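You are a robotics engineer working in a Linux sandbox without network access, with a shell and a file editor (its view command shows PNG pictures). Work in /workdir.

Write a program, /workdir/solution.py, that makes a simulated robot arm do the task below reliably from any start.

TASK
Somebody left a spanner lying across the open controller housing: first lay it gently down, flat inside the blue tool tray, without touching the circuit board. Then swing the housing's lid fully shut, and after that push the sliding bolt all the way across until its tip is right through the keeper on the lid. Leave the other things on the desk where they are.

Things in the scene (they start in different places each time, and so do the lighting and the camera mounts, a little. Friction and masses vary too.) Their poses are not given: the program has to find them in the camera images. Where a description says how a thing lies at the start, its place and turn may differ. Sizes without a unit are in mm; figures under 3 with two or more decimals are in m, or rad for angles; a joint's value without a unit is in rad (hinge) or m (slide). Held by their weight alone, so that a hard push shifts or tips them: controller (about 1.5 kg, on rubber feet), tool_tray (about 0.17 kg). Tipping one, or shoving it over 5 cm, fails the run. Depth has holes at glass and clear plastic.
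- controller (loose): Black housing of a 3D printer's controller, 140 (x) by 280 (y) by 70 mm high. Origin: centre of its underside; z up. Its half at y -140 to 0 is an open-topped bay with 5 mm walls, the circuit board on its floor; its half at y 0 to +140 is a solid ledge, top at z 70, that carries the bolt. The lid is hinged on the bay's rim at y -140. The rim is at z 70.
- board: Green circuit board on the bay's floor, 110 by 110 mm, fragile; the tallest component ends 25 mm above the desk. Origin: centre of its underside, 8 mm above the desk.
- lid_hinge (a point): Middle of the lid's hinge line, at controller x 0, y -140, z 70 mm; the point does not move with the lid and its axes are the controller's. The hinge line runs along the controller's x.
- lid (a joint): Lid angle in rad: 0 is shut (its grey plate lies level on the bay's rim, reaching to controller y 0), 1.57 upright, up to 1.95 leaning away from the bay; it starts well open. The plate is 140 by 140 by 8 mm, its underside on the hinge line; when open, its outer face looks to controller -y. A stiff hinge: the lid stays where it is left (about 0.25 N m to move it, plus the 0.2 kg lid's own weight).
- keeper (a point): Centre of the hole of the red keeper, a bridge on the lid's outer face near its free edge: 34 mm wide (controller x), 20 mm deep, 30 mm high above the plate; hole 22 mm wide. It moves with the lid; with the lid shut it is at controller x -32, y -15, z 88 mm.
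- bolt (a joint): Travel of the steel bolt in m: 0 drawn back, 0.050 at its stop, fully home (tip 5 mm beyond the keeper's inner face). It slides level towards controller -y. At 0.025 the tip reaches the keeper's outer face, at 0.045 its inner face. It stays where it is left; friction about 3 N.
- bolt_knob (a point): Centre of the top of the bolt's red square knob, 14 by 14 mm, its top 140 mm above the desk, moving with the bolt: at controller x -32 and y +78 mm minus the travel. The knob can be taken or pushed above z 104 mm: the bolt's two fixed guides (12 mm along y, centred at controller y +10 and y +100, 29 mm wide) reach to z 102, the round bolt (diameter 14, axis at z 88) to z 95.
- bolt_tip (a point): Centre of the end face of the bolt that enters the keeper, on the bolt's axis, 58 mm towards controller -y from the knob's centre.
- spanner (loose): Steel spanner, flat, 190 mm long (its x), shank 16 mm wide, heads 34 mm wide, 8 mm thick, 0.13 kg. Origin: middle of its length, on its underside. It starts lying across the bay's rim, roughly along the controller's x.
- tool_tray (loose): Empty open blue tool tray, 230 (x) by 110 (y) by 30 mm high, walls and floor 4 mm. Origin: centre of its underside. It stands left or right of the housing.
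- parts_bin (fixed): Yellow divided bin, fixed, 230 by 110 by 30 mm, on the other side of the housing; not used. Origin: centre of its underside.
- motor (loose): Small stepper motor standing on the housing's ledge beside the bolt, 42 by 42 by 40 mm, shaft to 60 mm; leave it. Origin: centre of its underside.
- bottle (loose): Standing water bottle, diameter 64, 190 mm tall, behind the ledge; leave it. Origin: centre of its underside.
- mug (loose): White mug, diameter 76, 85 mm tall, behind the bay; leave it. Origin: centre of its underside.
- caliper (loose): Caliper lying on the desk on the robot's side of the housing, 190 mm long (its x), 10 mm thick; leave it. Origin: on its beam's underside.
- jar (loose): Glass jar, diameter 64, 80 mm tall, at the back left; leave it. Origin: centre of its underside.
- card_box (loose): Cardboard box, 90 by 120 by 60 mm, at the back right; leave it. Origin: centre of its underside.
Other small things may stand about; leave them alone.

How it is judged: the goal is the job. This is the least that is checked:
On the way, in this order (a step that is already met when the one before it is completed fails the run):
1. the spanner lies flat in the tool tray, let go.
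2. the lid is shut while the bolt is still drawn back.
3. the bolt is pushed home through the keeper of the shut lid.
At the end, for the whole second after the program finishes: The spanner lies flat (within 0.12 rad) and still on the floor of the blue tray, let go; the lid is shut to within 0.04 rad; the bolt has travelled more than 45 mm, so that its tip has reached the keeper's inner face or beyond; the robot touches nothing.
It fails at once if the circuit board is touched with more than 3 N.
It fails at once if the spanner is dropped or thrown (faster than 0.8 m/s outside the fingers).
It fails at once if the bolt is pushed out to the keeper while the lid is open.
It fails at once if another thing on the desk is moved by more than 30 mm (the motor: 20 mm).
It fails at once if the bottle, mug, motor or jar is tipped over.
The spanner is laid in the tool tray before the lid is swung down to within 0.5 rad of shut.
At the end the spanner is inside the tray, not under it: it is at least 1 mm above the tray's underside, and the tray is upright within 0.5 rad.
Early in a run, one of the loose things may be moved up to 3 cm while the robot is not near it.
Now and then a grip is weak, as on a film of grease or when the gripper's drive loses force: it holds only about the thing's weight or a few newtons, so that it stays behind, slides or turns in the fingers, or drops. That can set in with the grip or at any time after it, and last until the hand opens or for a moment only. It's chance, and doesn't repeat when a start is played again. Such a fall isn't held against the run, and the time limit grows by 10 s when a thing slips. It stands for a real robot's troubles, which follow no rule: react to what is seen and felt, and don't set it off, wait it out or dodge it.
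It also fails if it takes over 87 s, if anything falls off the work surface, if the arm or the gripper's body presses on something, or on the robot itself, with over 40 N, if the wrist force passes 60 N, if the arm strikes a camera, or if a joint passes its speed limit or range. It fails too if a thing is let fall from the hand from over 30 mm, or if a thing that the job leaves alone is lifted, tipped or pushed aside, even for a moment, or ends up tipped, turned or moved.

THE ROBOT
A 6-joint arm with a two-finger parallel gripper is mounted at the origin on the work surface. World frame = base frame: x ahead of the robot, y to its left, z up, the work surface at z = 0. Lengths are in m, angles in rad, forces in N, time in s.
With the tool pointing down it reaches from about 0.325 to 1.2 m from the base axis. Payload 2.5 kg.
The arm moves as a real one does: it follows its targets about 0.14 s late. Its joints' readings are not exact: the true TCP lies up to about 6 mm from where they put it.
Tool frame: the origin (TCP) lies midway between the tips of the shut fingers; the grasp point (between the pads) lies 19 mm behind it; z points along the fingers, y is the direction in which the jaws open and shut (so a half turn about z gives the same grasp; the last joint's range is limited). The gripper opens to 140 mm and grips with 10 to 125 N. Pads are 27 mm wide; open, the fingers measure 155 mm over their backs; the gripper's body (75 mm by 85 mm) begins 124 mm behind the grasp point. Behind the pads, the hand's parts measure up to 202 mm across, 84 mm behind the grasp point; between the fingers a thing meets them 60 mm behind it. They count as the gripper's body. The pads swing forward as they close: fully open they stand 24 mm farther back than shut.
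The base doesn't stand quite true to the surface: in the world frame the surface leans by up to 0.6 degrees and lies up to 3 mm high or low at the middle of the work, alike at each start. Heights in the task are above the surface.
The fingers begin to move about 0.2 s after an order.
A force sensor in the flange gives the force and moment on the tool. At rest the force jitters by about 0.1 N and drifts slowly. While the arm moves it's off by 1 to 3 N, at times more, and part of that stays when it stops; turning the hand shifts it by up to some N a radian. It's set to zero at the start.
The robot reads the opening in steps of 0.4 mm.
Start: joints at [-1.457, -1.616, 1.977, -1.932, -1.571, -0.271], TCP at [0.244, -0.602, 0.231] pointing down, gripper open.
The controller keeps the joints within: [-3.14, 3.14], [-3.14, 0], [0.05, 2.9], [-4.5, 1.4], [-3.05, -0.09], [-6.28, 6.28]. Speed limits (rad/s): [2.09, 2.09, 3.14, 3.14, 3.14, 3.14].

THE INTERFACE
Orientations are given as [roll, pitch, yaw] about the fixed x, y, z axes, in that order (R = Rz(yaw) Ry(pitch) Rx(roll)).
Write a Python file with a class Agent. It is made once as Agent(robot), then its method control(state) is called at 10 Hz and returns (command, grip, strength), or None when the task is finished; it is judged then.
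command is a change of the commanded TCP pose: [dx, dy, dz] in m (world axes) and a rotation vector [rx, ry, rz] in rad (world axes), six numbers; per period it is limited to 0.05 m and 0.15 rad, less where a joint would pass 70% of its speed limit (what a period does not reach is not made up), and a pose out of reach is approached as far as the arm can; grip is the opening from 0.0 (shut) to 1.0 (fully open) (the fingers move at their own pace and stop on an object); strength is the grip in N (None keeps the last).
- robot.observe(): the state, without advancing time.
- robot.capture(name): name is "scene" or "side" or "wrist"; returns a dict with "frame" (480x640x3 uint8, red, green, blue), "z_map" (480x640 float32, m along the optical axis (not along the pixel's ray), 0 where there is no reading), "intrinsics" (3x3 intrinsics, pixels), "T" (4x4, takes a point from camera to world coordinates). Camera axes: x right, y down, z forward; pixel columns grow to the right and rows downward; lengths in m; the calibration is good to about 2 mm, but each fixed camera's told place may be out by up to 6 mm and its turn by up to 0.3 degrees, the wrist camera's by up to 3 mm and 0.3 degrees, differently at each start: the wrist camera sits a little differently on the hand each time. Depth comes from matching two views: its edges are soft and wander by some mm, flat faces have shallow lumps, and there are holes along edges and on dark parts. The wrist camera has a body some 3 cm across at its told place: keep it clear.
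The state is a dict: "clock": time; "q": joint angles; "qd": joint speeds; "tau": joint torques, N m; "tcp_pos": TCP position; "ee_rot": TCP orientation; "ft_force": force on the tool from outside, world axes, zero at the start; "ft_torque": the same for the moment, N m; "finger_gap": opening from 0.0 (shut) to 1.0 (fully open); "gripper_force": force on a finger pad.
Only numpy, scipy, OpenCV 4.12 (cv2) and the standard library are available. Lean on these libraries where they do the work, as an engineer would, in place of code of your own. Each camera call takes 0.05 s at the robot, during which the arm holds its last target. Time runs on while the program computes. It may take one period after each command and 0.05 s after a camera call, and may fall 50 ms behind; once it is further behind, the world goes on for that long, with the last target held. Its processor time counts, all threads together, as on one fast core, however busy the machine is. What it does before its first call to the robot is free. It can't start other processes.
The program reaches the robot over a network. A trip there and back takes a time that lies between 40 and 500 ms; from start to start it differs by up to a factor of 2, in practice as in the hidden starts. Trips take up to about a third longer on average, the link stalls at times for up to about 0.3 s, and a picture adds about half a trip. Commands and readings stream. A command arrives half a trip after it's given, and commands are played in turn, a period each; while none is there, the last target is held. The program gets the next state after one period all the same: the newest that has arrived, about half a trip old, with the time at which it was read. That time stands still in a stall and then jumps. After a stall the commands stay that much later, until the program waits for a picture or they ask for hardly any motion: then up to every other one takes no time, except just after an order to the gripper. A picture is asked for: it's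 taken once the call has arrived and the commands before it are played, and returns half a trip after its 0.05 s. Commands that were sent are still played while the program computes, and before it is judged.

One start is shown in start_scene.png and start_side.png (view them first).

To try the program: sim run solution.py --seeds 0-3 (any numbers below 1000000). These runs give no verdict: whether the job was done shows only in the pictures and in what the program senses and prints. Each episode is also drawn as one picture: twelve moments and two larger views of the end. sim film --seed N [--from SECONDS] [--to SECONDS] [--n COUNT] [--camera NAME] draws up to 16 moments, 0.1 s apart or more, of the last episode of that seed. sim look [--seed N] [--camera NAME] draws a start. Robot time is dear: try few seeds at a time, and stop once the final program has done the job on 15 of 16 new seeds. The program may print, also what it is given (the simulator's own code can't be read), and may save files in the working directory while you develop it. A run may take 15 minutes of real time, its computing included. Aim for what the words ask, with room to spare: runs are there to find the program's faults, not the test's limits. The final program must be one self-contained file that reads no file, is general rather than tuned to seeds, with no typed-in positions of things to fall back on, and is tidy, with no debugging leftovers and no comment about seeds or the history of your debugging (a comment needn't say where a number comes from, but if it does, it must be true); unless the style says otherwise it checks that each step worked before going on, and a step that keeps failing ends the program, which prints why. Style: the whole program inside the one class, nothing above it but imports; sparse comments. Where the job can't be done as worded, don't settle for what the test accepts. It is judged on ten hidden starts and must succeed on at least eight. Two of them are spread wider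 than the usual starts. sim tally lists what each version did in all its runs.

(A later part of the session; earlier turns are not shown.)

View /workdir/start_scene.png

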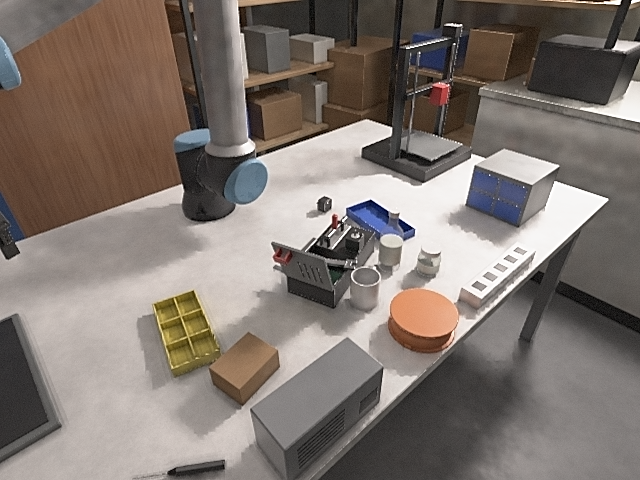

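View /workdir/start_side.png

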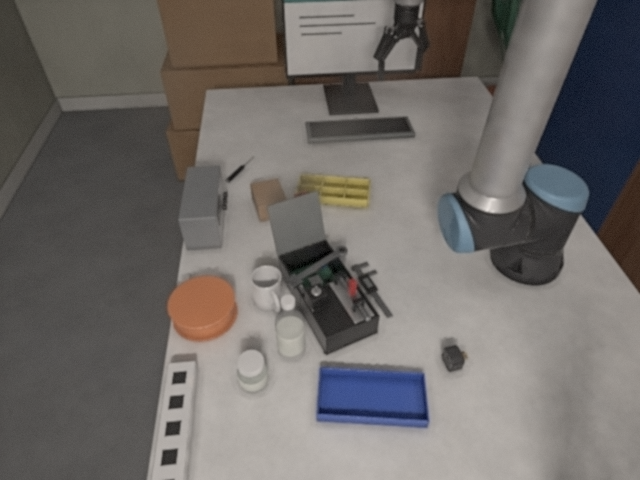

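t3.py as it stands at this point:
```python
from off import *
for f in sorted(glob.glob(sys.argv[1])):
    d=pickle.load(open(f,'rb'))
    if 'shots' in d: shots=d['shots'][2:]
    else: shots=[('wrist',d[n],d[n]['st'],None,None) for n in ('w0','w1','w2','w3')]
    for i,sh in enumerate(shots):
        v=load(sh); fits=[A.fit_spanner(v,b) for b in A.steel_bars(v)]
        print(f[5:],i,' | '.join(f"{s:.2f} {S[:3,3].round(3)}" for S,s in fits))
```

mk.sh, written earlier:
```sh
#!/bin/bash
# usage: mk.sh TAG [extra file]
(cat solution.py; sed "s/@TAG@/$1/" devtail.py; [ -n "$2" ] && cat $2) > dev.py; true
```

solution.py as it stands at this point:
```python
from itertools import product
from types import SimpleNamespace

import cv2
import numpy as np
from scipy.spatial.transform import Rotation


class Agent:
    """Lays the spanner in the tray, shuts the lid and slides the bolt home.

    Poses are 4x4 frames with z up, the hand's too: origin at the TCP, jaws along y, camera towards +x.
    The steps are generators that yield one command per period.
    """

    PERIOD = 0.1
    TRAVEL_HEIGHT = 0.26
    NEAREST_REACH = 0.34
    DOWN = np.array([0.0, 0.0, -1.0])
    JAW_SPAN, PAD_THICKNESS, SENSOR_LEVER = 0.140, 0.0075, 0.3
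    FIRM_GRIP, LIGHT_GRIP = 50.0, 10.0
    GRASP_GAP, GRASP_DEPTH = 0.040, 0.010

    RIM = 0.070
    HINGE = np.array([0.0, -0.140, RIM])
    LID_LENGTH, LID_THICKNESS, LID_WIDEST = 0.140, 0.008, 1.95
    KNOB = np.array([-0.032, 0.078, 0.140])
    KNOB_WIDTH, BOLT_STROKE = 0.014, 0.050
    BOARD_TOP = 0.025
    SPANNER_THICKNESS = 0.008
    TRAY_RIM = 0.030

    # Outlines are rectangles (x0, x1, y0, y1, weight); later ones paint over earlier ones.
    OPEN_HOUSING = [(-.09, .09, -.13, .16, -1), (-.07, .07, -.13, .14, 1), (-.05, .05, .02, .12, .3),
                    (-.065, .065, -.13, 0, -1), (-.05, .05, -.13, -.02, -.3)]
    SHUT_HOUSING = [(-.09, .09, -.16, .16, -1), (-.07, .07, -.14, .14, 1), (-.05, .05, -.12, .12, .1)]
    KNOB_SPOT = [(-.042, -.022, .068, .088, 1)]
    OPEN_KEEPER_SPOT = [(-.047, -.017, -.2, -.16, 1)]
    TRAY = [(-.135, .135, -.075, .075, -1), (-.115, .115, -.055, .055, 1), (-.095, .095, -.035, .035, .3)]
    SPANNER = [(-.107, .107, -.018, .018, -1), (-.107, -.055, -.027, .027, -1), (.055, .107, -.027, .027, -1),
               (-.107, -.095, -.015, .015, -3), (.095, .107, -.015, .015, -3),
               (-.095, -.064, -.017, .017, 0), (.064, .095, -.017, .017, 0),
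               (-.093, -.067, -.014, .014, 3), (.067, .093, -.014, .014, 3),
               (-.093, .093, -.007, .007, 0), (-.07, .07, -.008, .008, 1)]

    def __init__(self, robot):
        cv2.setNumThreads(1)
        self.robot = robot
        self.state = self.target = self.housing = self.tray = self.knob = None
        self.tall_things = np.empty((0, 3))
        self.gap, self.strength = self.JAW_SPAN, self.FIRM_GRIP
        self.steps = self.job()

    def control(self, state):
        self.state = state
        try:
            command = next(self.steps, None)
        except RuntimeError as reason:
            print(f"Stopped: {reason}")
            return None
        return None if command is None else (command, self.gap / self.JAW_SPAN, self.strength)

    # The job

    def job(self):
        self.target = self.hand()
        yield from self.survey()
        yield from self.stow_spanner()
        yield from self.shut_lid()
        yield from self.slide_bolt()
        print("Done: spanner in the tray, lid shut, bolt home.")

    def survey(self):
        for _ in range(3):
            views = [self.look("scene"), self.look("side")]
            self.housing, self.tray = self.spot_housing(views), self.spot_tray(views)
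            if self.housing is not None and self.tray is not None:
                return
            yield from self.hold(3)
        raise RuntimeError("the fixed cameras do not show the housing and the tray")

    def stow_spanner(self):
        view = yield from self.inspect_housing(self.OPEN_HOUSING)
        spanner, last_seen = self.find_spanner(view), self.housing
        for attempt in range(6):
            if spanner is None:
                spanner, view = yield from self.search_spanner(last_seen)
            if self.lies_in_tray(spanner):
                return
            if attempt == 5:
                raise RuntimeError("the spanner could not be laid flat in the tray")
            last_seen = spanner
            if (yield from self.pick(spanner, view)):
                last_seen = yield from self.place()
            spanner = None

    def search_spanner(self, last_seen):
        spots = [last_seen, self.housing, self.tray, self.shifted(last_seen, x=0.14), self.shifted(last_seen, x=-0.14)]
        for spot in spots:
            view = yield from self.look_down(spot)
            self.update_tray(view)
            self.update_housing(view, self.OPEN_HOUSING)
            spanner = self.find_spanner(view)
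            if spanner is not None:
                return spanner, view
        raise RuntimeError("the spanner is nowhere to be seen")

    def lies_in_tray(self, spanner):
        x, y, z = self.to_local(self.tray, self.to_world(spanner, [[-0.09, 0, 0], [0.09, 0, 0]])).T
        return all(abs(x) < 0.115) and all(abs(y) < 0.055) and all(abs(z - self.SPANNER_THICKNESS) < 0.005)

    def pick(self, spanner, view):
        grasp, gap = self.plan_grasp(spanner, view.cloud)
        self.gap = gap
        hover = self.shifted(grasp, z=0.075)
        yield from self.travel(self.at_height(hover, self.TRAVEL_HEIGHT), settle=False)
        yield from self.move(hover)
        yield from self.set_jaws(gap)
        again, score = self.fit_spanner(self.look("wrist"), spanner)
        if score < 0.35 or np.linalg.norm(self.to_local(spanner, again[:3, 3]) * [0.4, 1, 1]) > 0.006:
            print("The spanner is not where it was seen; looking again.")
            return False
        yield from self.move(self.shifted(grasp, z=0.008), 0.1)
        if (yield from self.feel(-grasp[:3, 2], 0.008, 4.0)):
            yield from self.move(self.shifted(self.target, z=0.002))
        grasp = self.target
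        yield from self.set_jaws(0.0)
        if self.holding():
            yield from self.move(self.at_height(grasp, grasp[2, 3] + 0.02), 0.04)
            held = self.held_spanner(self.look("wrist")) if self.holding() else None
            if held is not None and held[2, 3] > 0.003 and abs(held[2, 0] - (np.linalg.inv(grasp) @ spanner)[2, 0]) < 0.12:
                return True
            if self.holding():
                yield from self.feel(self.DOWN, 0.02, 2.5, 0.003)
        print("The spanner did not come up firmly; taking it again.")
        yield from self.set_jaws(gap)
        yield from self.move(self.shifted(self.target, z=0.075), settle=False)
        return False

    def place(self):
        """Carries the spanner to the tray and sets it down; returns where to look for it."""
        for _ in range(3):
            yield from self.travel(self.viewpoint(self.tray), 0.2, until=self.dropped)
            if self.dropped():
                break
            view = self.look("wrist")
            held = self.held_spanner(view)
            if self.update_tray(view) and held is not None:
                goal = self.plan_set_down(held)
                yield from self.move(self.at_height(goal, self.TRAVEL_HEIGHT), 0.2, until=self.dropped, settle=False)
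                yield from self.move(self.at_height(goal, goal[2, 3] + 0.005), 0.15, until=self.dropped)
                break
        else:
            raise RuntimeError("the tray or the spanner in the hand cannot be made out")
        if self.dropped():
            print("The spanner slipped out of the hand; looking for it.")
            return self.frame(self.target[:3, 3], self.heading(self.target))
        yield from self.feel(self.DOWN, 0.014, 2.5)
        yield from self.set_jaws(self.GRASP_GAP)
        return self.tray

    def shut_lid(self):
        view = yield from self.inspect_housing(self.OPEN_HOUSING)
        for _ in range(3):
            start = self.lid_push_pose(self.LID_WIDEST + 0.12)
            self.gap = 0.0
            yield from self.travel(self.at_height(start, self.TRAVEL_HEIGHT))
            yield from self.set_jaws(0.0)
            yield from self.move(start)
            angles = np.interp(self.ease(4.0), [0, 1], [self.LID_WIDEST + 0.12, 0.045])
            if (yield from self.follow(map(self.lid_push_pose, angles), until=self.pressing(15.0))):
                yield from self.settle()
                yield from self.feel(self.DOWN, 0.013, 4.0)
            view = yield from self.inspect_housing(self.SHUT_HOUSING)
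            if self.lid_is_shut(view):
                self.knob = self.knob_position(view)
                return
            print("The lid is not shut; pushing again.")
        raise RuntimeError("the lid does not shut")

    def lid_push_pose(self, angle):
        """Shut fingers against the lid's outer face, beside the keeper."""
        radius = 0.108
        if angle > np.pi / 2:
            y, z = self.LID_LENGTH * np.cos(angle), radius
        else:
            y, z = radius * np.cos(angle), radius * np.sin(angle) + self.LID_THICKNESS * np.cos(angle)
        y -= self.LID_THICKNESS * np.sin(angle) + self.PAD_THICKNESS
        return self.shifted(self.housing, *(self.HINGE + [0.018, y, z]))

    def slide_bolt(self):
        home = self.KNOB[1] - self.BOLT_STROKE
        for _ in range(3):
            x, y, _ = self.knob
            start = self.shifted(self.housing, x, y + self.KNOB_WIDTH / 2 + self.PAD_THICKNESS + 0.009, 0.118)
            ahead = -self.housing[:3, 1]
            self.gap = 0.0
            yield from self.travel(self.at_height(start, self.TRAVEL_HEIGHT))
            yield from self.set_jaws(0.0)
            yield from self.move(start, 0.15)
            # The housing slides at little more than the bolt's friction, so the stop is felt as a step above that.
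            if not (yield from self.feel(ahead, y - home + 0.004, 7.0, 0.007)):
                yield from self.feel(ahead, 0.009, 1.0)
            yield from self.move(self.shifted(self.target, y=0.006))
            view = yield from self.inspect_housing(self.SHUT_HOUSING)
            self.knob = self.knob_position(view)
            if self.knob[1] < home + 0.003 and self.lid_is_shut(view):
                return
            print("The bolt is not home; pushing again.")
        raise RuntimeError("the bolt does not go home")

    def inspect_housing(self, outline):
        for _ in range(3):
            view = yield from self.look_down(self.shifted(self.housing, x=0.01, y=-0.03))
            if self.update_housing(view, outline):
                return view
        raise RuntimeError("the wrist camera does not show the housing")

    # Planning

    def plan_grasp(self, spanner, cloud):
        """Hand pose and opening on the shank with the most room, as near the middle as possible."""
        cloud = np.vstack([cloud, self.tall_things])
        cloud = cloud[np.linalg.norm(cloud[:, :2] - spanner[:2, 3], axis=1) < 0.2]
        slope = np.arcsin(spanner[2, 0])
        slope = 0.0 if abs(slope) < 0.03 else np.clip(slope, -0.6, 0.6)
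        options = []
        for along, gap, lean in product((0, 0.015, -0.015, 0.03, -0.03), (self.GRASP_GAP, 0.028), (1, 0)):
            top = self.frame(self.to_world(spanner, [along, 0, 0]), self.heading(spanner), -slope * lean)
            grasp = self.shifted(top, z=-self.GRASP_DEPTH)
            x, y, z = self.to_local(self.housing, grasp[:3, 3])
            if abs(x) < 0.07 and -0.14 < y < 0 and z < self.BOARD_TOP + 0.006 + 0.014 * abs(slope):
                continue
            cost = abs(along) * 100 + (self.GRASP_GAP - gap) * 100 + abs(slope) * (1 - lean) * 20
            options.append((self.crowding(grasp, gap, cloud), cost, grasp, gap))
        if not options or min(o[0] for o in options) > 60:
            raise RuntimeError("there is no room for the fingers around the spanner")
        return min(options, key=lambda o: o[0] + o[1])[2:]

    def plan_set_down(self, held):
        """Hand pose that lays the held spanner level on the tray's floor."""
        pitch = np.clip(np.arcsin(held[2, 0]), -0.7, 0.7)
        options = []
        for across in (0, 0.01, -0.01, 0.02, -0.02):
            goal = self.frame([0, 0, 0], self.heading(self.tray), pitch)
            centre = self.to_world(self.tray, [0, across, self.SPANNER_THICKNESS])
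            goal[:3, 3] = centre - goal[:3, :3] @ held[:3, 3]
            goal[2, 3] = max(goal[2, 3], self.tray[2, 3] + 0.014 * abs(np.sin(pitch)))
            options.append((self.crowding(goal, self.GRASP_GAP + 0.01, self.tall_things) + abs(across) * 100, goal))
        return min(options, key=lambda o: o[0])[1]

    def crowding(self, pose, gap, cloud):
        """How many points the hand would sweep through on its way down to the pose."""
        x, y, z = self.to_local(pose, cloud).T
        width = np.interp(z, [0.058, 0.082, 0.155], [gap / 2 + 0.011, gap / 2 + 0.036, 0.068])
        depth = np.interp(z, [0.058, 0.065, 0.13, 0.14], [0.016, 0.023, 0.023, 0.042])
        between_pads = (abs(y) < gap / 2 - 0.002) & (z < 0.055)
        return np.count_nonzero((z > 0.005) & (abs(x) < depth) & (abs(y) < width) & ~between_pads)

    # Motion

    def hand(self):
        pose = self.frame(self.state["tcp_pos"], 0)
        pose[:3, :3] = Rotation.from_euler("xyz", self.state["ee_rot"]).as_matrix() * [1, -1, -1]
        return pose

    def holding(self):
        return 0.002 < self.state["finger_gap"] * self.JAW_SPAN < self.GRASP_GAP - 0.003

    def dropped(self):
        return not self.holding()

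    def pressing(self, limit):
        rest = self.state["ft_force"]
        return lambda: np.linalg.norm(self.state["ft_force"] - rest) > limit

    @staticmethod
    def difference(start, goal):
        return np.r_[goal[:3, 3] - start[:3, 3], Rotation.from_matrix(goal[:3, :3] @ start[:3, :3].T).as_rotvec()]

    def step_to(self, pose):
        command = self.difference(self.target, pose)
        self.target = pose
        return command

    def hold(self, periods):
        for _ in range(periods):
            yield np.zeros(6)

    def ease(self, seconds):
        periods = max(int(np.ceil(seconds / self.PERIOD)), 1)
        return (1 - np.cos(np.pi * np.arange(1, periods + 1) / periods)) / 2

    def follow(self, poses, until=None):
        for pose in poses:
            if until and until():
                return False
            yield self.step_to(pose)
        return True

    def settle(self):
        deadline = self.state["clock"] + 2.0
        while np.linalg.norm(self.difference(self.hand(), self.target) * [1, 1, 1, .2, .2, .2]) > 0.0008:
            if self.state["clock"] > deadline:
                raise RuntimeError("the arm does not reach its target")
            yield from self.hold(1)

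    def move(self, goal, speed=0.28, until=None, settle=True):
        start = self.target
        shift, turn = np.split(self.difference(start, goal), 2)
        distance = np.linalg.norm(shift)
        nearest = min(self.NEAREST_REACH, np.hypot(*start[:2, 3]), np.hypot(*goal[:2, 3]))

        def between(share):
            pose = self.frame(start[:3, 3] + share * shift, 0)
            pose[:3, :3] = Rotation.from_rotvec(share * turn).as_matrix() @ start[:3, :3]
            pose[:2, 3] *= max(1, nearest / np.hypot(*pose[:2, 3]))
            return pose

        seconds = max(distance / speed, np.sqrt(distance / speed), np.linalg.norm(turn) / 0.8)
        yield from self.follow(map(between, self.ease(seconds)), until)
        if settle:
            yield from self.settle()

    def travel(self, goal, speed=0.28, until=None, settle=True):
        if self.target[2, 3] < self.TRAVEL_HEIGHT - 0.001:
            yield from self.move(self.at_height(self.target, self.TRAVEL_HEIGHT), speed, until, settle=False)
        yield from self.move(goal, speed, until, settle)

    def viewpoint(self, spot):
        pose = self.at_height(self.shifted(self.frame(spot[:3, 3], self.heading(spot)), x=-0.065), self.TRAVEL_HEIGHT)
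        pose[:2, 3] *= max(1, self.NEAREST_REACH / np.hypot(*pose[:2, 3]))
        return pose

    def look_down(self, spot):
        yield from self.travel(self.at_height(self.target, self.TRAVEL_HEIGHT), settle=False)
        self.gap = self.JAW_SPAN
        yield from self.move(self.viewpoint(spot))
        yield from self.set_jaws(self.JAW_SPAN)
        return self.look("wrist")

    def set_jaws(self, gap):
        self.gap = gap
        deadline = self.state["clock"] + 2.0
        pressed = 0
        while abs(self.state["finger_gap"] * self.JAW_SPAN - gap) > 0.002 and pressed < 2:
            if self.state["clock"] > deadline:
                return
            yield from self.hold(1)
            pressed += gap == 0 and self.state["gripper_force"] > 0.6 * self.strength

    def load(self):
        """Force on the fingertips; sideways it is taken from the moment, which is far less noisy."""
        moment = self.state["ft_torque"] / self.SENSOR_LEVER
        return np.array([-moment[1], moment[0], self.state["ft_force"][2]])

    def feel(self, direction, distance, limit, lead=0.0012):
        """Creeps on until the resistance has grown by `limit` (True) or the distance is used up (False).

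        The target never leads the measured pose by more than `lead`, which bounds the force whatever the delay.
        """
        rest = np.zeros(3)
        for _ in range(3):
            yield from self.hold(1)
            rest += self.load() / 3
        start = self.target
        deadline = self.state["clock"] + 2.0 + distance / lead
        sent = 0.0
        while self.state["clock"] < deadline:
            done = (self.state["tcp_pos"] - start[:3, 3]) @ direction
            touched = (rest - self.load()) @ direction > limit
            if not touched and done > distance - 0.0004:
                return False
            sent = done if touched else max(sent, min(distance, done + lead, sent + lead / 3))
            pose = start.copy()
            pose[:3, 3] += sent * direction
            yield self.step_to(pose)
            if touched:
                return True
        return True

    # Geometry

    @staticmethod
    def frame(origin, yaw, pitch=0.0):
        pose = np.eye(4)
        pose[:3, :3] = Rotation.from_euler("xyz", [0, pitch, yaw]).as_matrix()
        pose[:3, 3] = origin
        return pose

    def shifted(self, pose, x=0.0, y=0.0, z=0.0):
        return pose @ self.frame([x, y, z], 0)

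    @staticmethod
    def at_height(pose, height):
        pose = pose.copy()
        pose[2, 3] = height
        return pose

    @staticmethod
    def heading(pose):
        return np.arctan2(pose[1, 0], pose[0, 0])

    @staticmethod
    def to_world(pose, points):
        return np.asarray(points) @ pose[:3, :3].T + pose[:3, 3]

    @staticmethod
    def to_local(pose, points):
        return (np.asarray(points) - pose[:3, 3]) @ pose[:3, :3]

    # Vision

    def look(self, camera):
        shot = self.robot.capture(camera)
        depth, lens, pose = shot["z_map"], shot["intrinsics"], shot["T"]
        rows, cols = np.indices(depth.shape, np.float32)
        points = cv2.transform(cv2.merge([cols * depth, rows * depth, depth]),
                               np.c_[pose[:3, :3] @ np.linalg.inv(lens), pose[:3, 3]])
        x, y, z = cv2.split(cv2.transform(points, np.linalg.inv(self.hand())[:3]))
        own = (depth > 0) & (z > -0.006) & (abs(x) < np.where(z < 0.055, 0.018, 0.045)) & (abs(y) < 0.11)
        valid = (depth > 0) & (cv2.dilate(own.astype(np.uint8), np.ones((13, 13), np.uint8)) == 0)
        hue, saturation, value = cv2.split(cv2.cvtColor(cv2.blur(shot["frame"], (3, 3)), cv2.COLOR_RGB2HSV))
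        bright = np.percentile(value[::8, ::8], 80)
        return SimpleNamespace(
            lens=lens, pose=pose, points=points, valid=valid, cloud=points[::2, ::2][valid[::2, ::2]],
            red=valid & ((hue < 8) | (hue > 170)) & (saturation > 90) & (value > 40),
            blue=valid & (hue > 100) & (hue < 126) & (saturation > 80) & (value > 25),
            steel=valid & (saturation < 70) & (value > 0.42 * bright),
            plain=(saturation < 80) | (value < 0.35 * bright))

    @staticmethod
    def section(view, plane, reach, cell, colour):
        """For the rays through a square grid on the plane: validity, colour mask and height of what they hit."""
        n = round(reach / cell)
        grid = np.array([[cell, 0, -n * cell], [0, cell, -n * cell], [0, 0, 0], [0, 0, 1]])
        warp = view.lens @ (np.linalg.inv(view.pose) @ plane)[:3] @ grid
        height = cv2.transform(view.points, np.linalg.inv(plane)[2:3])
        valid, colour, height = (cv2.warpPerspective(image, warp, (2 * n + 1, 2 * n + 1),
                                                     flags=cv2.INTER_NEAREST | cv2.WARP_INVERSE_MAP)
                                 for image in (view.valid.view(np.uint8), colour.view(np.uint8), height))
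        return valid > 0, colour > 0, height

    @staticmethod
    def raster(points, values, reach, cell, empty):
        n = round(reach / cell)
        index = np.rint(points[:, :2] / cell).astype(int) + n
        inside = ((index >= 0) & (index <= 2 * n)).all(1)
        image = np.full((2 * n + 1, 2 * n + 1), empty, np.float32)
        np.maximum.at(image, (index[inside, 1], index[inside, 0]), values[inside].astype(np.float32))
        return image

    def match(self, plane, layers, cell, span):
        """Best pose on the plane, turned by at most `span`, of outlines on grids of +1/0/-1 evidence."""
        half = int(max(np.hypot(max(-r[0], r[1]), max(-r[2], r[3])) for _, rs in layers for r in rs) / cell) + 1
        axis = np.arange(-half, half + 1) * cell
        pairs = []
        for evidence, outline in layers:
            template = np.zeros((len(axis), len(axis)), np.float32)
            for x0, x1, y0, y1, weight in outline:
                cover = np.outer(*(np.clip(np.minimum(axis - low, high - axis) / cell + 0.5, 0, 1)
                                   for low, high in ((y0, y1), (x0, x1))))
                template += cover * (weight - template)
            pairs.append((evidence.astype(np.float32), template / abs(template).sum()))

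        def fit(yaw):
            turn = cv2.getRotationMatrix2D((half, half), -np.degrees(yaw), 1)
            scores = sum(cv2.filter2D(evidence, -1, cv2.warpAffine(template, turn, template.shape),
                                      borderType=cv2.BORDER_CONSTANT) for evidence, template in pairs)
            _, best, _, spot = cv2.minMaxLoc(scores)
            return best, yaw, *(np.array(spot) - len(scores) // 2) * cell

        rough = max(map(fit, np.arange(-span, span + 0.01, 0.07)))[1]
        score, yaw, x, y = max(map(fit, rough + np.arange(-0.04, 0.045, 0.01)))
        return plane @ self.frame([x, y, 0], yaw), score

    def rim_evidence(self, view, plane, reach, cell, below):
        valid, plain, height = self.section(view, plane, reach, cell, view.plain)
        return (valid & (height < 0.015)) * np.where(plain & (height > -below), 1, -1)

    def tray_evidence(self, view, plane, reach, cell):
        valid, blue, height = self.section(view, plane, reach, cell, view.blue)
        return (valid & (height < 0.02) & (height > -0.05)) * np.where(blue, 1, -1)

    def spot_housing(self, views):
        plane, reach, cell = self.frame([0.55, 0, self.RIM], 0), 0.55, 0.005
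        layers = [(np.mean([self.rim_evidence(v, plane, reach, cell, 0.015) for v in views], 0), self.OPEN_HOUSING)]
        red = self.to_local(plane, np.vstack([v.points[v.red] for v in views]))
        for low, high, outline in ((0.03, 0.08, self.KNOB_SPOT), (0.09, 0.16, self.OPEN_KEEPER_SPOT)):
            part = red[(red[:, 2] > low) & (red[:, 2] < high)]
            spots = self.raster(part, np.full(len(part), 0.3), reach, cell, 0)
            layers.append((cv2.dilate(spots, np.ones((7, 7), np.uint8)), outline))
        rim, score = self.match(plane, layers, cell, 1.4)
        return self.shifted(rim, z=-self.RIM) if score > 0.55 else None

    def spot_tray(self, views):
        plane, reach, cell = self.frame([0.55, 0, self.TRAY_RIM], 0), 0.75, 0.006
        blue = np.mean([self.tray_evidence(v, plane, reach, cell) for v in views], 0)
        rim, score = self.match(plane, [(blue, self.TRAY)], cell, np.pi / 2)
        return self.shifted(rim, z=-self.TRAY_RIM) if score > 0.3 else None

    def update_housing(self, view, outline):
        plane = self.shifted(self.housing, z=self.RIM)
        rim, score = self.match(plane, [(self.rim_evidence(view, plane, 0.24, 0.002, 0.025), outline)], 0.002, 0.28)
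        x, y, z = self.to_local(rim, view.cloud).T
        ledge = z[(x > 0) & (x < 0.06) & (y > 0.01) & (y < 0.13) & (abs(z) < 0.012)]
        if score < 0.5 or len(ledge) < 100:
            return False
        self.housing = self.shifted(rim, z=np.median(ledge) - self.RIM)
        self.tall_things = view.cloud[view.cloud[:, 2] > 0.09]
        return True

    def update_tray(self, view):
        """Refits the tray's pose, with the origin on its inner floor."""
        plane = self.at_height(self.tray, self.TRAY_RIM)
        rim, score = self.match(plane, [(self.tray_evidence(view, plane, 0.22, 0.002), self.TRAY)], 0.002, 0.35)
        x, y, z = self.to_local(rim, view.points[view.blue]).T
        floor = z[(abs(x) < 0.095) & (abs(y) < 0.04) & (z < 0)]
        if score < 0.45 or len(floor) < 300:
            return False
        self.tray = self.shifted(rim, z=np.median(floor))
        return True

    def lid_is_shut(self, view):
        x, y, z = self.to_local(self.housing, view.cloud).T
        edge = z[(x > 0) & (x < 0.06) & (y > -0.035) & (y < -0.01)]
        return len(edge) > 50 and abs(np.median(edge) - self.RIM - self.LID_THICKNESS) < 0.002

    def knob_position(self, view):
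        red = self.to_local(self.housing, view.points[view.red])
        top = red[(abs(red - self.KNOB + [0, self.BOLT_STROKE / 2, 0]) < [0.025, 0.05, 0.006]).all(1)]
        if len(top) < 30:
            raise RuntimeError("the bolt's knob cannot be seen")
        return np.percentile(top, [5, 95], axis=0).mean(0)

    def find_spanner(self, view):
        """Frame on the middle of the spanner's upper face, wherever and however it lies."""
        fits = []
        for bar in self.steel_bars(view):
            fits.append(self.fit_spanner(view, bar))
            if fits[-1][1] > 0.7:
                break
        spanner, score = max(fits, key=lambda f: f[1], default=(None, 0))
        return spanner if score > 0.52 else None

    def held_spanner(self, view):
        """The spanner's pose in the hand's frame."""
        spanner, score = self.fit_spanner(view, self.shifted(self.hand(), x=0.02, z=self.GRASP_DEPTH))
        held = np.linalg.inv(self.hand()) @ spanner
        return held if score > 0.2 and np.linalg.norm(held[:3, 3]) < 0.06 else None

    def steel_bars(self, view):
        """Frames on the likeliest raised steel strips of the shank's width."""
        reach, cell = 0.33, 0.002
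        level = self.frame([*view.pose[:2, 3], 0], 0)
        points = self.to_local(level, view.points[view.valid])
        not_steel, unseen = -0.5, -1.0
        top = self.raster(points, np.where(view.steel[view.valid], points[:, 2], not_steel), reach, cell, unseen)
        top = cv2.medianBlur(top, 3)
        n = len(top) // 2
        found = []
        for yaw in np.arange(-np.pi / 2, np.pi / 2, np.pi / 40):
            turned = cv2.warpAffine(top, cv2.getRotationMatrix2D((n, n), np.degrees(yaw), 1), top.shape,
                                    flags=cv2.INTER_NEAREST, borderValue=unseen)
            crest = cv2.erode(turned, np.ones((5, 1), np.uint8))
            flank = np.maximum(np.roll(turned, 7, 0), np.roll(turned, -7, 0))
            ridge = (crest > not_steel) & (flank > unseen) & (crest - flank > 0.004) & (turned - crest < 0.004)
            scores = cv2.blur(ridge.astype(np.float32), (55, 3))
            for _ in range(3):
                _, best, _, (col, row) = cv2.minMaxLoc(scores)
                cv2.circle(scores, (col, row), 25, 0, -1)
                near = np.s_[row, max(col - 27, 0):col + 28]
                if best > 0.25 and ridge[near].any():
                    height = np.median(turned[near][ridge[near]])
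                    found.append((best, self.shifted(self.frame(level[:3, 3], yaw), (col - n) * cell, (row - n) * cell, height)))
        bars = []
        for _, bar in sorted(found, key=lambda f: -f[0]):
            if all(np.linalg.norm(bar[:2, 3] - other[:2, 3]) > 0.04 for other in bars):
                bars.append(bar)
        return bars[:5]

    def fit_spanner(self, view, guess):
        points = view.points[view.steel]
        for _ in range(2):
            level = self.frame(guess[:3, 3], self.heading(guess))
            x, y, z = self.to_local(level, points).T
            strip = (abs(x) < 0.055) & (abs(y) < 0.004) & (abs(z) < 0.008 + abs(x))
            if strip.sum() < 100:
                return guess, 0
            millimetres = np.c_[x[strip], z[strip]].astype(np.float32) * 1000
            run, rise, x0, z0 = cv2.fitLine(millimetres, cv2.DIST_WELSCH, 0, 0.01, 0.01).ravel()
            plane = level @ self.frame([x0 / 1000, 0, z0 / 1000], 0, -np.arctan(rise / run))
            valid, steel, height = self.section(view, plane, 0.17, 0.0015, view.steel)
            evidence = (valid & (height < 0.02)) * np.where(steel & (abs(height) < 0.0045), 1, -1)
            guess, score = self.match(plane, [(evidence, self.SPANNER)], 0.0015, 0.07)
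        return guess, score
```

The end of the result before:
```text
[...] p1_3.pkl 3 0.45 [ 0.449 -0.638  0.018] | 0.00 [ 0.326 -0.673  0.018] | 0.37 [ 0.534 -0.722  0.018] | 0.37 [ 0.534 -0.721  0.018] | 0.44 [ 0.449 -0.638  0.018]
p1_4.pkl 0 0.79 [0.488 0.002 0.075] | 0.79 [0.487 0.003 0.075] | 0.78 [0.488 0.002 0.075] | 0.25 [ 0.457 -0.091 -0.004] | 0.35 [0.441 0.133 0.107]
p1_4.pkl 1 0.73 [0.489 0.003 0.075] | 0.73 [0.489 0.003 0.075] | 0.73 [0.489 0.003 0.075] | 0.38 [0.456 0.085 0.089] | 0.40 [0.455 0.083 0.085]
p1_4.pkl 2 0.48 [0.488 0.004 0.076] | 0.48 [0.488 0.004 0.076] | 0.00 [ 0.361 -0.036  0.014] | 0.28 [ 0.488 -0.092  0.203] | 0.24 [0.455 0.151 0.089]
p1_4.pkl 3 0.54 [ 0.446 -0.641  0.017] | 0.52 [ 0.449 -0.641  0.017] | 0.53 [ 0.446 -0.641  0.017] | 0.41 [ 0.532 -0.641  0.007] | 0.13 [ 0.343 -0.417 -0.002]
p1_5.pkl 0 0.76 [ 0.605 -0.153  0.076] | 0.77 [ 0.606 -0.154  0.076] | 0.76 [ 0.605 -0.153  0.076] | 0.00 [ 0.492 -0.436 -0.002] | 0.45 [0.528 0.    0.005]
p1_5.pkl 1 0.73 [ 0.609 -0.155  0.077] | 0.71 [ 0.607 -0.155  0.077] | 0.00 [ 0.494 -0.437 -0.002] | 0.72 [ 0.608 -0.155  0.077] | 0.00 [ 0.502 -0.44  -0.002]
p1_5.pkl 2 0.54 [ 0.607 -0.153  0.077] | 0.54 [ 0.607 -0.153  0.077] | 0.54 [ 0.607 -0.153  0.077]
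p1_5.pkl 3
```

```bash
cd /workdir; cat > ed.py <<'E'
class Ed:
    def __init__(s,f): s.f=f; s.s=open(f).read()
    def rep(s,a,b):
        assert s.s.count(a)==1,(s.s.count(a),a)
        s.s=s.s.replace(a,b)
    def span(s,a,b,new):
        i=s.s.index(a); j=s.s.index(b,i) if b else len(s.s)
        s.s=s.s[:i]+new+s.s[j:]
    def save(s): open(s.f,'w').write(s.s)
E
python3 - <<'E'
from ed import Ed
e=Ed('solution.py')
e.span("            valid, steel, height = self.section(view, plane, 0.17",None,'''            evidence = self.steel_evidence(view, plane, 0.17, 0.0015)
            guess, score = self.match(plane, [(evidence, self.SPANNER)], 0.0015, 0.07)
        # A plain bar or an edge fits nearly as well, but lacks a head's cheeks or runs on past the ends.
        evidence = self.steel_evidence(view, guess, 0.11, 0.001)
        y, x = np.mgrid[-110:111, -110:111] / 1000
        for end, side in product((-1, 1), repeat=2):
            cheek = (abs(x - 0.08 * end) < 0.008) & (abs(y - 0.0105 * side) < 0.002)
            beyond = (x * end > 0.1) & (abs(y) < 0.007)
            if evidence[cheek].mean() < -0.5 or evidence[beyond].mean() > 0.5:
                return guess, 0
        return guess, score
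''')
e.rep('''    def spot_housing(self''','''    def steel_evidence(self, view, plane, reach, cell):
        valid, steel, height = self.section(view, plane, reach, cell, view.steel)
        return (valid & (height < 0.02)) * np.where(steel & (abs(height) < 0.0045), 1, -1)

    def spot_housing(self''')
e.rep("return spanner if score > 0.52 else None","return spanner if score > 0.5 else None")
e.save()
E
python3 t3.py 'data/r_a*' | sed 's/0.00 \[[^]]*\]/-/g'; python3 t3.py 'data/p1_*'| sed 's/0.00 \[[^]]*\]/-/g'; ./mk.sh b;  sim run dev.py --seeds 2-7
```

```text
r_a_17310.pkl 0 0.79 [ 0.412 -0.09   0.076] | 0.79 [ 0.412 -0.09   0.076] | 0.79 [ 0.412 -0.09   0.076] | - | -
r_a_17310.pkl 1 0.74 [ 0.413 -0.09   0.077] | 0.74 [ 0.414 -0.09   0.077] | 0.73 [ 0.413 -0.09   0.077] | 0.27 [ 0.404 -0.215  0.199] | -
r_a_17310.pkl 2 0.48 [ 0.416 -0.093  0.096] | 0.48 [ 0.415 -0.093  0.096] | - | 0.25 [0.475 0.055 0.07 ]
r_a_17310.pkl 3 - | - | 0.18 [ 0.387 -0.612 -0.004] | - | 0.40 [ 0.533 -0.726  0.016]
r_a_17310.pkl 4 - | 0.92 [ 0.407 -0.457  0.01 ] | - | - | -
r_a_17310.pkl 5 - | - | - | - | -
r_a_17310.pkl 6 - | - | - | - | 0.20 [ 0.502  0.167 -0.002]
r_a_17310.pkl 7 - | - | - | - | -
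r_a_20478.pkl 0 0.76 [ 0.418 -0.104  0.076] | 0.77 [ 0.417 -0.105  0.076] | - | - | 0.76 [ 0.419 -0.104  0.076]
r_a_20478.pkl 1 0.67 [ 0.42  -0.104  0.077] | 0.68 [ 0.42  -0.104  0.077] | 0.67 [ 0.42  -0.105  0.077] | - | -
r_a_20478.pkl 2 0.46 [ 0.421 -0.104  0.096] | 0.46 [ 0.421 -0.104  0.096] | - | - | 0.15 [ 0.456 -0.016  0.003]
r_a_20478.pkl 3 - | - | - | - | -
r_a_20478.pkl 4 0.93 [ 0.568 -0.446  0.012] | 0.26 [ 0.696 -0.383  0.   ] | - | - | 0.93 [ 0.57  -0.446  0.012]
r_a_20478.pkl 5 0.36 [0.335 0.012 0.004] | - | - | - | -
r_a_20478.pkl 6 - | - | -
r_a_20478.pkl 7 - | - | -
p1_1.pkl 0 0.78 [ 0.412 -0.09   0.076] | 0.79 [ 0.412 -0.09   0.076] | 0.78 [ 0.412 -0.09   0.076] | - | -
p1_1.pkl 1 0.70 [ 0.415 -0.089  0.076] | 0.70 [ 0.415 -0.089  0.076] | 0.70 [ 0.414 -0.09   0.076] | - | -
p1_1.pkl 2 0.55 [ 0.415 -0.089  0.077] | 0.55 [ 0.415 -0.089  0.077] | - | 0.27 [0.437 0.049 0.091] | 0.55 [ 0.415 -0.089  0.077]
p1_1.pkl 3 - | - | - | - | -
p1_2.pkl 0 0.80 [ 0.537 -0.134  0.078] | 0.79 [ 0.537 -0.134  0.078] | - | 0.79 [ 0.538 -0.134  0.078] | -
p1_2.pkl 1 0.72 [ 0.537 -0.135  0.079] | 0.72 [ 0.537 -0.134  0.079] | 0.73 [ 0.537 -0.135  0.079] | - | 0.72 [ 0.537 -0.134  0.078]
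p1_2.pkl 2 0.61 [ 0.539 -0.134  0.079] | 0.61 [ 0.539 -0.134  0.079] | 0.62 [ 0.538 -0.135  0.079] | - | -
p1_2.pkl 3 - | - | - | -
p1_3.pkl 0 0.80 [ 0.419 -0.104  0.076] | 0.81 [ 0.418 -0.104  0.076] | 0.80 [ 0.418 -0.104  0.076] | - | -
p1_3.pkl 1 0.62 [ 0.419 -0.103  0.077] | 0.63 [ 0.419 -0.104  0.077] | 0.63 [ 0.419 -0.103  0.077] | - | 0.18 [0.353 0.118 0.001]
p1_3.pkl 2 0.54 [ 0.42  -0.104  0.077] | 0.54 [ 0.42  -0.104  0.077] | - | 0.54 [ 0.419 -0.103  0.077] | -
p1_3.pkl 3 0.45 [ 0.449 -0.638  0.018] | - | 0.37 [ 0.534 -0.722  0.018] | 0.37 [ 0.534 -0.721  0.018] | 0.44 [ 0.449 -0.638  0.018]
p1_4.pkl 0 0.79 [0.488 0.002 0.075] | 0.79 [0.487 0.003 0.075] | 0.78 [0.488 0.002 0.075] | 0.25 [ 0.457 -0.091 -0.004] | -
p1_4.pkl 1 0.73 [0.489 0.003 0.075] | 0.73 [0.489 0.003 0.075] | 0.73 [0.489 0.003 0.075] | - | -
p1_4.pkl 2 0.48 [0.488 0.004 0.076] | 0.48 [0.488 0.004 0.076] | - | - | 0.24 [0.455 0.151 0.089]
p1_4.pkl 3 - | - | - | - | -
p1_5.pkl 0 0.76 [ 0.605 -0.153  0.076] | 0.77 [ 0.606 -0.154  0.076] | 0.76 [ 0.605 -0.153  0.076] | - | 0.45 [0.528 0.    0.005]
p1_5.pkl 1 0.73 [ 0.609 -0.155  0.077] | 0.71 [ 0.607 -0.155  0.077] | - | 0.72 [ 0.608 -0.155  0.077] | -
p1_5.pkl 2 0.54 [ 0.607 -0.153  0.077] | 0.54 [ 0.607 -0.153  0.077] | 0.54 [ 0.607 -0.153  0.077]
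p1_5.pkl 3 
seed 2: ran (52.58 s, 1.57 s of it while the program computed)
  peaks (forces smoothed over 0.04 s; joint_speed as a share of its limit): {'wrist_N': 28.88, 'joint_speed': 0.44}
  printed:
      0.0 spot housing [0.495 0.085 0.   ] yaw 0.030 tilt 0.000 1.09
      0.0 spot tray [ 0.544 -0.378  0.   ] yaw -0.171 tilt 0.000 0.67
      4.2 housing [ 0.4814  0.0726 -0.0031] yaw 0.030 tilt 0.000 0.71
      4.2   sp [0.486  0.0019 0.0752] yaw 0.314 tilt 0.002 0.78
      4.2 in tray False [-0.1217  0.3645  0.0752] yaw 0.485 tilt 0.002
      6.0   sp [0.4887 0.0027 0.0756] yaw 0.314 tilt 0.001 0.71
      9.8 feel False 8.0 of 8.0 F 0.7
     11.4   sp [0.4911 0.0004 0.0952] yaw 0.334 tilt 0.004 0.47
     11.4 held [ 0.0045 -0.003   0.0105] yaw 0.020 tilt 0.004 gap 13.0 F 50.1
     14.8   sp [ 0.4845 -0.3706  0.2702] yaw -0.151 tilt -0.001 0.47
     14.8 held [ 0.0052 -0.003   0.0104] yaw 0.020 tilt -0.000 gap 13.0 F 50.1
     14.8 tray [ 0.5391 -0.3711  0.0016] yaw -0.191 tilt 0.000 0.72
     19.3 feel True 3.6 of 14.0 F 8.8
     21.8 tray [ 0.5411 -0.3714  0.0016] yaw -0.191 tilt 0.000 0.83
     21.8 housing False 0.21
     21.8   sp [ 0.371  -0.6412  0.0156] yaw 0.060 tilt -0.033 0
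     21.8   sp [ 0.4438 -0.6417  0.0161] yaw -0.080 tilt 0.029 0
     21.8   sp [ 0.5383 -0.3698  0.0095] yaw -0.197 tilt 0.008 0.92
     21.8 in tray True [-0.003   0.0011  0.0079] yaw -0.006 tilt 0.008
     24.4 housing [ 0.4814  0.0706 -0.0031] yaw 0.030 tilt 0.000 0.82
     29.9 housing [ 0.4814  0.0706 -0.0032] yaw 0.030 tilt 0.000 0.55
     29.9 lid False 0.011
    The lid is not shut; pushing again.
     38.7 feel True 3.6 of 13.0 F 17.1
     40.7 housing [ 0.4814  0.0726 -0.0032] yaw 0.030 tilt 0.000 0.91
     40.7 lid True 0.0782
     40.7 knob [-0.0324  0.0702  0.1381]
     46.8 feel False 46.2 of 46.2 F 3.5
     48.6 feel True 3.3 of 9.0 F 3.3
     51.0 housing [ 0.4814  0.0706 -0.0032] yaw 0.030 tilt 0.000 0.93
     51.0 knob [-0.0313  0.0297  0.1381]
     51.0 lid True 0.0783
    Done: spanner in the tray, lid shut, bolt home.
     51.0 data/r_b_36756.pkl
seed 3: ran (47.31 s, 2.41 s of it while the program computed)
  peaks (forces smoothed over 0.04 s; joint_speed as a share of its limit): {'wrist_N': 22.52, 'joint_speed': 0.36}
  printed:
      0.0 spot housing [ 0.52  -0.075  0.   ] yaw 0.230 tilt 0.000 1.01
      0.0 spot tray [ 0.46  -0.396  0.   ] yaw -0.001 tilt 0.000 0.59
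      3.7 housing [ 0.5161 -0.0759  0.0008] yaw 0.250 tilt 0.000 0.7
      3.7   sp [ 0.536  -0.1344  0.0783] yaw 0.511 tilt 0.003 0.78
      3.7 in tray False [0.0758 0.2616 0.0783] yaw 0.512 tilt 0.003
      5.5   sp [ 0.5385 -0.1331  0.0788] yaw 0.511 tilt 0.001 0.71
      9.5 feel False 8.0 of 8.0 F 0.4
     11.0   sp [ 0.5391 -0.1344  0.098 ] yaw 0.531 tilt 0.008 0.47
     11.0 held [ 0.0028 -0.0015  0.0101] yaw 0.020 tilt 0.008 gap 12.6 F 50.1
     14.1   sp [ 0.3983 -0.3984  0.27  ] yaw 0.030 tilt 0.001 0.46
     14.1 held [ 0.0031 -0.003   0.0102] yaw 0.030 tilt 0.001 gap 12.6 F 50.1
     14.1 tray [ 0.468  -0.404   0.0039] yaw -0.001 tilt 0.000 0.64
     19.2 feel True 6.4 of 14.0 F 11.7
     21.5 tray [ 0.468 -0.404  0.004] yaw -0.001 tilt 0.000 0.81
     21.5 housing False 0.28
     21.5   sp [ 0.4444 -0.6414  0.0179] yaw 0.050 tilt -0.005 0
     21.5   sp [ 0.4458 -0.6406  0.0182] yaw -0.090 tilt 0.018 0
     21.5   sp [ 0.447  -0.6403  0.0177] yaw 0.050 tilt -0.009 0
     21.5   sp [ 0.4876 -0.5421 -0.0008] yaw -1.651 tilt -0.010 0.22
     21.5   sp [ 0.4468 -0.6403  0.0182] yaw -0.079 tilt 0.015 0
     23.9 tray False 0.25
     23.9 housing [ 0.5156 -0.074   0.0005] yaw 0.250 tilt 0.000 0.81
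     23.9   sp [ 0.4623 -0.4024  0.0112] yaw -0.020 tilt 0.002 0.52
     23.9   sp [ 0.4633 -0.4011  0.0111] yaw -0.019 tilt 0.003 0.52
     23.9   sp [ 0.4623 -0.4024  0.0112] yaw -0.020 tilt 0.002 0.52
     23.9   sp [ 0.412  -0.1936  0.0112] yaw -1.335 tilt -0.006 0
     23.9   sp [ 0.412  -0.1936  0.0112] yaw -1.335 tilt -0.006 0
     23.9 in tray True [-0.0057  0.0016  0.0072] yaw -0.019 tilt 0.002
     25.5 housing [ 0.5161 -0.0759  0.0007] yaw 0.250 tilt 0.000 0.82
     34.6 feel True 6.9 of 13.0 F 14.9
     36.6 housing [ 0.5161 -0.0759  0.0008] yaw 0.250 tilt 0.000 0.9
     36.6 lid True 0.0776
     36.6 knob [-0.0309  0.0689  0.1374]
     41.8 feel False 44.9 of 44.9 F 3.5
     43.5 feel True 3.6 of 9.0 F 4.3
     45.8 housing [ 0.5161 -0.0759  0.0008] yaw 0.250 tilt 0.000 0.92
     45.8 knob [-0.0307  0.0289  0.1382]
     45.8 lid True 0.0777
    Done: spanner in the tray, lid shut, bolt home.
     45.8 data/r_b_35968.pkl
seed 4: ran (51.47 s, 1.38 s of it while the program computed)
  peaks (forces smoothed over 0.04 s; joint_speed as a share of its limit): {'wrist_N': 20.09, 'joint_speed': 0.4}
  printed:
      0.0 spot housing [ 0.635 -0.085  0.   ] yaw -0.220 tilt 0.000 1.05
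      0.0 spot tray [ 0.442  0.36  -0.   ] yaw 0.109 tilt 0.000 0.79
      3.9 housing [ 0.6283 -0.0876 -0.0012] yaw -0.250 tilt 0.000 0.72
      3.9   sp [ 0.6054 -0.1532  0.0764] yaw -0.059 tilt -0.007 0.77
      3.9 in tray False [ 0.1065 -0.5279  0.0764] yaw -0.168 tilt -0.007
      5.7   sp [ 0.608  -0.1533  0.0765] yaw -0.059 tilt 0.002 0.68
      9.4 feel False 8.0 of 8.0 F 1.0
     10.9   sp [ 0.6072 -0.1548  0.0959] yaw -0.039 tilt -0.003 0.45
     10.9 held [ 0.0019 -0.0015  0.0098] yaw 0.020 tilt -0.003 gap 12.6 F 50.2
     15.0   sp [0.3797 0.3511 0.2696] yaw 0.129 tilt -0.004 0.45
     15.0 held [ 0.0021 -0.0015  0.0098] yaw 0.020 tilt -0.004 gap 12.6 F 50.2
     15.0 tray [0.4619 0.3441 0.0003] yaw 0.089 tilt 0.000 0.62
     19.7 feel True 4.0 of 14.0 F 17.8
     22.2 tray [0.4579 0.3437 0.0003] yaw 0.089 tilt 0.000 0.81
     22.2 housing False 0.29
     22.2   sp [0.4621 0.344  0.008 ] yaw 0.079 tilt 0.001 0.91
     22.2 in tray True [ 0.0042 -0.0001  0.0077] yaw -0.011 tilt 0.001
     24.7 housing [ 0.6278 -0.0895 -0.0012] yaw -0.250 tilt 0.000 0.81
     30.1 housing [ 0.6278 -0.0895 -0.0012] yaw -0.250 tilt 0.000 0.56
     30.1 lid False 0.0107
    The lid is not shut; pushing again.
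     39.0 feel True 4.3 of 13.0 F 12.1
     41.0 housing [ 0.6283 -0.0876 -0.0013] yaw -0.250 tilt 0.000 0.91
     41.0 lid True 0.078
     41.0 knob [-0.0321  0.0696  0.1381]
     46.0 feel False 45.6 of 45.6 F 3.5
     47.8 feel True 4.2 of 9.0 F 4.3
     50.0 housing [ 0.6283 -0.0876 -0.0012] yaw -0.250 tilt 0.000 0.93
     50.0 knob [-0.0321  0.0273  0.1378]
     50.0 lid True 0.0778
    Done: spanner in the tray, lid shut, bolt home.
     50.0 data/r_b_33543.pkl
seed 5: ran (43.7 s, 1.32 s of it while the program computed)
  peaks (forces smoothed over 0.04 s; joint_speed as a share of its limit): {'wrist_N': 17.39, 'joint_speed': 0.36}
  printed:
      0.0 spot housing [ 0.575 -0.09   0.   ] yaw -0.200 tilt 0.000 0.97
      0.0 spot tray [ 0.484 -0.45   0.   ] yaw -0.001 tilt 0.000 0.55
      3.7 housing [ 0.5699 -0.0951 -0.0011] yaw -0.250 tilt 0.000 0.7
      3.7   sp [ 0.5504 -0.1656  0.0767] yaw -0.491 tilt 0.007 0.79
      3.7 in tray False [0.0662 0.2845 0.0767] yaw -0.490 tilt 0.007
      5.6   sp [ 0.5531 -0.167   0.0767] yaw -0.491 tilt -0.002 0.68
      9.3 feel False 8.0 of 8.0 F 1.6
     10.8   sp [ 0.5509 -0.1692  0.096 ] yaw -0.471 tilt 0.006 0.45
     10.8 held [ 0.0022 -0.003   0.0096] yaw 0.020 tilt 0.006 gap 12.6 F 50.1
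     13.9   sp [ 0.4216 -0.4527  0.2693] yaw 0.029 tilt 0.008 0.44
     13.9 held [ 0.0026 -0.003   0.0094] yaw 0.030 tilt 0.008 gap 12.6 F 50.1
     13.9 tray [ 0.452  -0.438   0.0024] yaw -0.001 tilt 0.000 0.68
     18.5 feel True 5.0 of 14.0 F 10.5
     20.9 tray [ 0.45  -0.44   0.002] yaw -0.001 tilt 0.000 0.82
     20.9 housing False 0.28
     20.9   sp [ 0.4505 -0.4366  0.0096] yaw 0.000 tilt 0.005 0.93
     20.9 in tray True [0.0005 0.0033 0.0076] yaw 0.001 tilt 0.005
     23.0 housing [ 0.5699 -0.0951 -0.001 ] yaw -0.250 tilt 0.000 0.82
     31.2 feel True 4.9 of 13.0 F 14.5
     33.1 housing [ 0.5699 -0.0951 -0.001 ] yaw -0.250 tilt 0.000 0.92
     33.1 lid True 0.0779
     33.1 knob [-0.0317  0.0645  0.1375]
     38.6 feel False 40.5 of 40.5 F 3.4
     39.9 feel True 2.0 of 9.0 F 4.7
     42.2 housing [ 0.5699 -0.0951 -0.0011] yaw -0.250 tilt 0.000 0.93
     42.2 knob [-0.0312  0.0283  0.1378]
     42.2 lid True 0.0779
    Done: spanner in the tray, lid shut, bolt home.
     42.2 data/r_b_23779.pkl
seed 6: ran (50.83 s, 1.38 s of it while the program computed)
  peaks (forces smoothed over 0.04 s; joint_speed as a share of its limit): {'wrist_N': 23.19, 'joint_speed': 0.49}
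  printed:
      0.0 spot housing [ 0.475 -0.13   0.   ] yaw 0.300 tilt 0.000 0.96
      0.0 spot tray [0.466 0.402 0.   ] yaw 0.139 tilt 0.000 0.44
      3.7 housing [ 0.466  -0.1349  0.0034] yaw 0.300 tilt 0.000 0.7
      3.7   sp [ 0.4871 -0.1913  0.0807] yaw 0.413 tilt 0.005 0.73
      3.7 in tray False [-0.0615 -0.5905  0.0807] yaw 0.273 tilt 0.005
      5.7   sp [ 0.4885 -0.1907  0.0807] yaw 0.413 tilt 0.001 0.71
      9.6 feel False 8.0 of 8.0 F -0.0
     11.1   sp [ 0.4895 -0.1935  0.0997] yaw 0.433 tilt 0.004 0.46
     11.1 held [ 0.0013 -0.003   0.0094] yaw 0.020 tilt 0.005 gap 12.2 F 49.6
     15.7   sp [0.4027 0.3895 0.2691] yaw 0.170 tilt 0.003 0.46
     15.7 held [ 0.0006 -0.003   0.0092] yaw 0.030 tilt 0.003 gap 12.2 F 49.6
     15.7 tray [0.488  0.3889 0.0058] yaw 0.119 tilt 0.000 0.63
     21.5 feel True 7.2 of 14.0 F 9.0
     24.0 tray [0.486  0.3887 0.0059] yaw 0.119 tilt 0.000 0.84
     24.0 housing False 0.14
     24.0   sp [0.4286 0.5299 0.0009] yaw -1.294 tilt 0.007 0
     24.0   sp [0.486  0.3903 0.0137] yaw 0.119 tilt 0.008 0.91
     24.0 in tray True [0.0001 0.0016 0.0078] yaw -0.001 tilt 0.008
     27.1 housing [ 0.4685 -0.1362  0.0034] yaw 0.300 tilt 0.000 0.81
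     37.4 feel True 9.9 of 13.0 F 12.2
     39.4 housing [ 0.4679 -0.1343  0.0035] yaw 0.300 tilt 0.000 0.9
     39.4 lid True 0.0775
     39.4 knob [-0.0328  0.0621  0.1379]
     44.7 feel False 38.1 of 38.1 F 3.6
     46.9 feel True 4.2 of 9.0 F 5.5
     49.3 housing [ 0.4685 -0.1362  0.0034] yaw 0.300 tilt 0.000 0.92
     49.3 knob [-0.0328  0.0286  0.1373]
     49.3 lid True 0.0774
    Done: spanner in the tray, lid shut, bolt home.
     49.3 data/r_b_19045.pkl
seed 7: ran (46.01 s, 1.49 s of it while the program computed)
  peaks (forces smoothed over 0.04 s; joint_speed as a share of its limit): {'wrist_N': 20.36, 'joint_speed': 0.46}
  printed:
      0.0 spot housing [ 0.565 -0.075  0.   ] yaw -0.520 tilt 0.000 0.94
      0.0 spot tray [ 0.466 -0.444  0.   ] yaw 0.139 tilt 0.000 0.64
      3.9 housing [ 0.5585 -0.0782 -0.001 ] yaw -0.570 tilt 0.000 0.7
      3.9   sp [ 0.5218 -0.1328  0.0769] yaw -0.256 tilt -0.001 0.77
      3.9 in tray False [0.0985 0.3004 0.0769] yaw -0.395 tilt -0.001
      5.7   sp [ 0.5247 -0.1336  0.0774] yaw -0.256 tilt -0.002 0.7
      9.6 feel False 8.0 of 8.0 F 0.1
     11.1   sp [ 0.5235 -0.1348  0.0975] yaw -0.236 tilt -0.009 0.47
     11.1 held [ 0.0021 -0.0015  0.0109] yaw 0.020 tilt -0.009 gap 12.6 F 50.1
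     14.5   sp [ 0.4062 -0.4547  0.2703] yaw 0.178 tilt -0.003 0.47
     14.5 held [ 0.004  -0.0029  0.0105] yaw 0.040 tilt -0.003 gap 12.6 F 50.2
     14.5 tray [ 0.4433 -0.4553  0.0021] yaw 0.119 tilt 0.000 0.66
     19.1 feel True 4.8 of 14.0 F 12.1
     21.4 tray [ 0.4436 -0.4572  0.0021] yaw 0.119 tilt 0.000 0.82
     21.4 housing False 0.25
     21.4   sp [ 0.4482 -0.6413  0.0173] yaw -0.080 tilt 0.012 0
     21.4   sp [ 0.4476 -0.6412  0.0173] yaw -0.080 tilt 0.013 0
     21.4   sp [ 0.4406 -0.4529  0.0099] yaw 0.119 tilt -0.002 0.93
     21.4 in tray True [-0.0025  0.0047  0.0078] yaw -0.001 tilt -0.002
     23.9 housing [ 0.5585 -0.0782 -0.001 ] yaw -0.570 tilt 0.000 0.81
     32.3 feel True 5.1 of 13.0 F 16.6
     34.2 housing [ 0.5596 -0.0765 -0.001 ] yaw -0.570 tilt 0.000 0.91
     34.2 lid True 0.078
     34.2 knob [-0.0312  0.0766  0.1383]
     39.7 feel False 52.6 of 52.6 F 3.6
     41.9 feel True 5.0 of 9.0 F 2.9
     44.4 housing [ 0.5596 -0.0765 -0.001 ] yaw -0.570 tilt 0.000 0.92
     44.4 knob [-0.0309  0.0271  0.1382]
     44.4 lid True 0.0779
    Done: spanner in the tray, lid shut, bolt home.
     44.4 data/r_b_11940.pkl
seed 2 drawn, picture: /workdir/pics/film_14_2.png
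seed 3 drawn, picture: /workdir/pics/film_14_3.png
seed 4 drawn, picture: /workdir/pics/film_14_4.png
seed 5 drawn, picture: /workdir/pics/film_14_5.png
seed 6 drawn, picture: /workdir/pics/film_14_6.png
seed 7 drawn, picture: /workdir/pics/film_14_7.png
6 run
```

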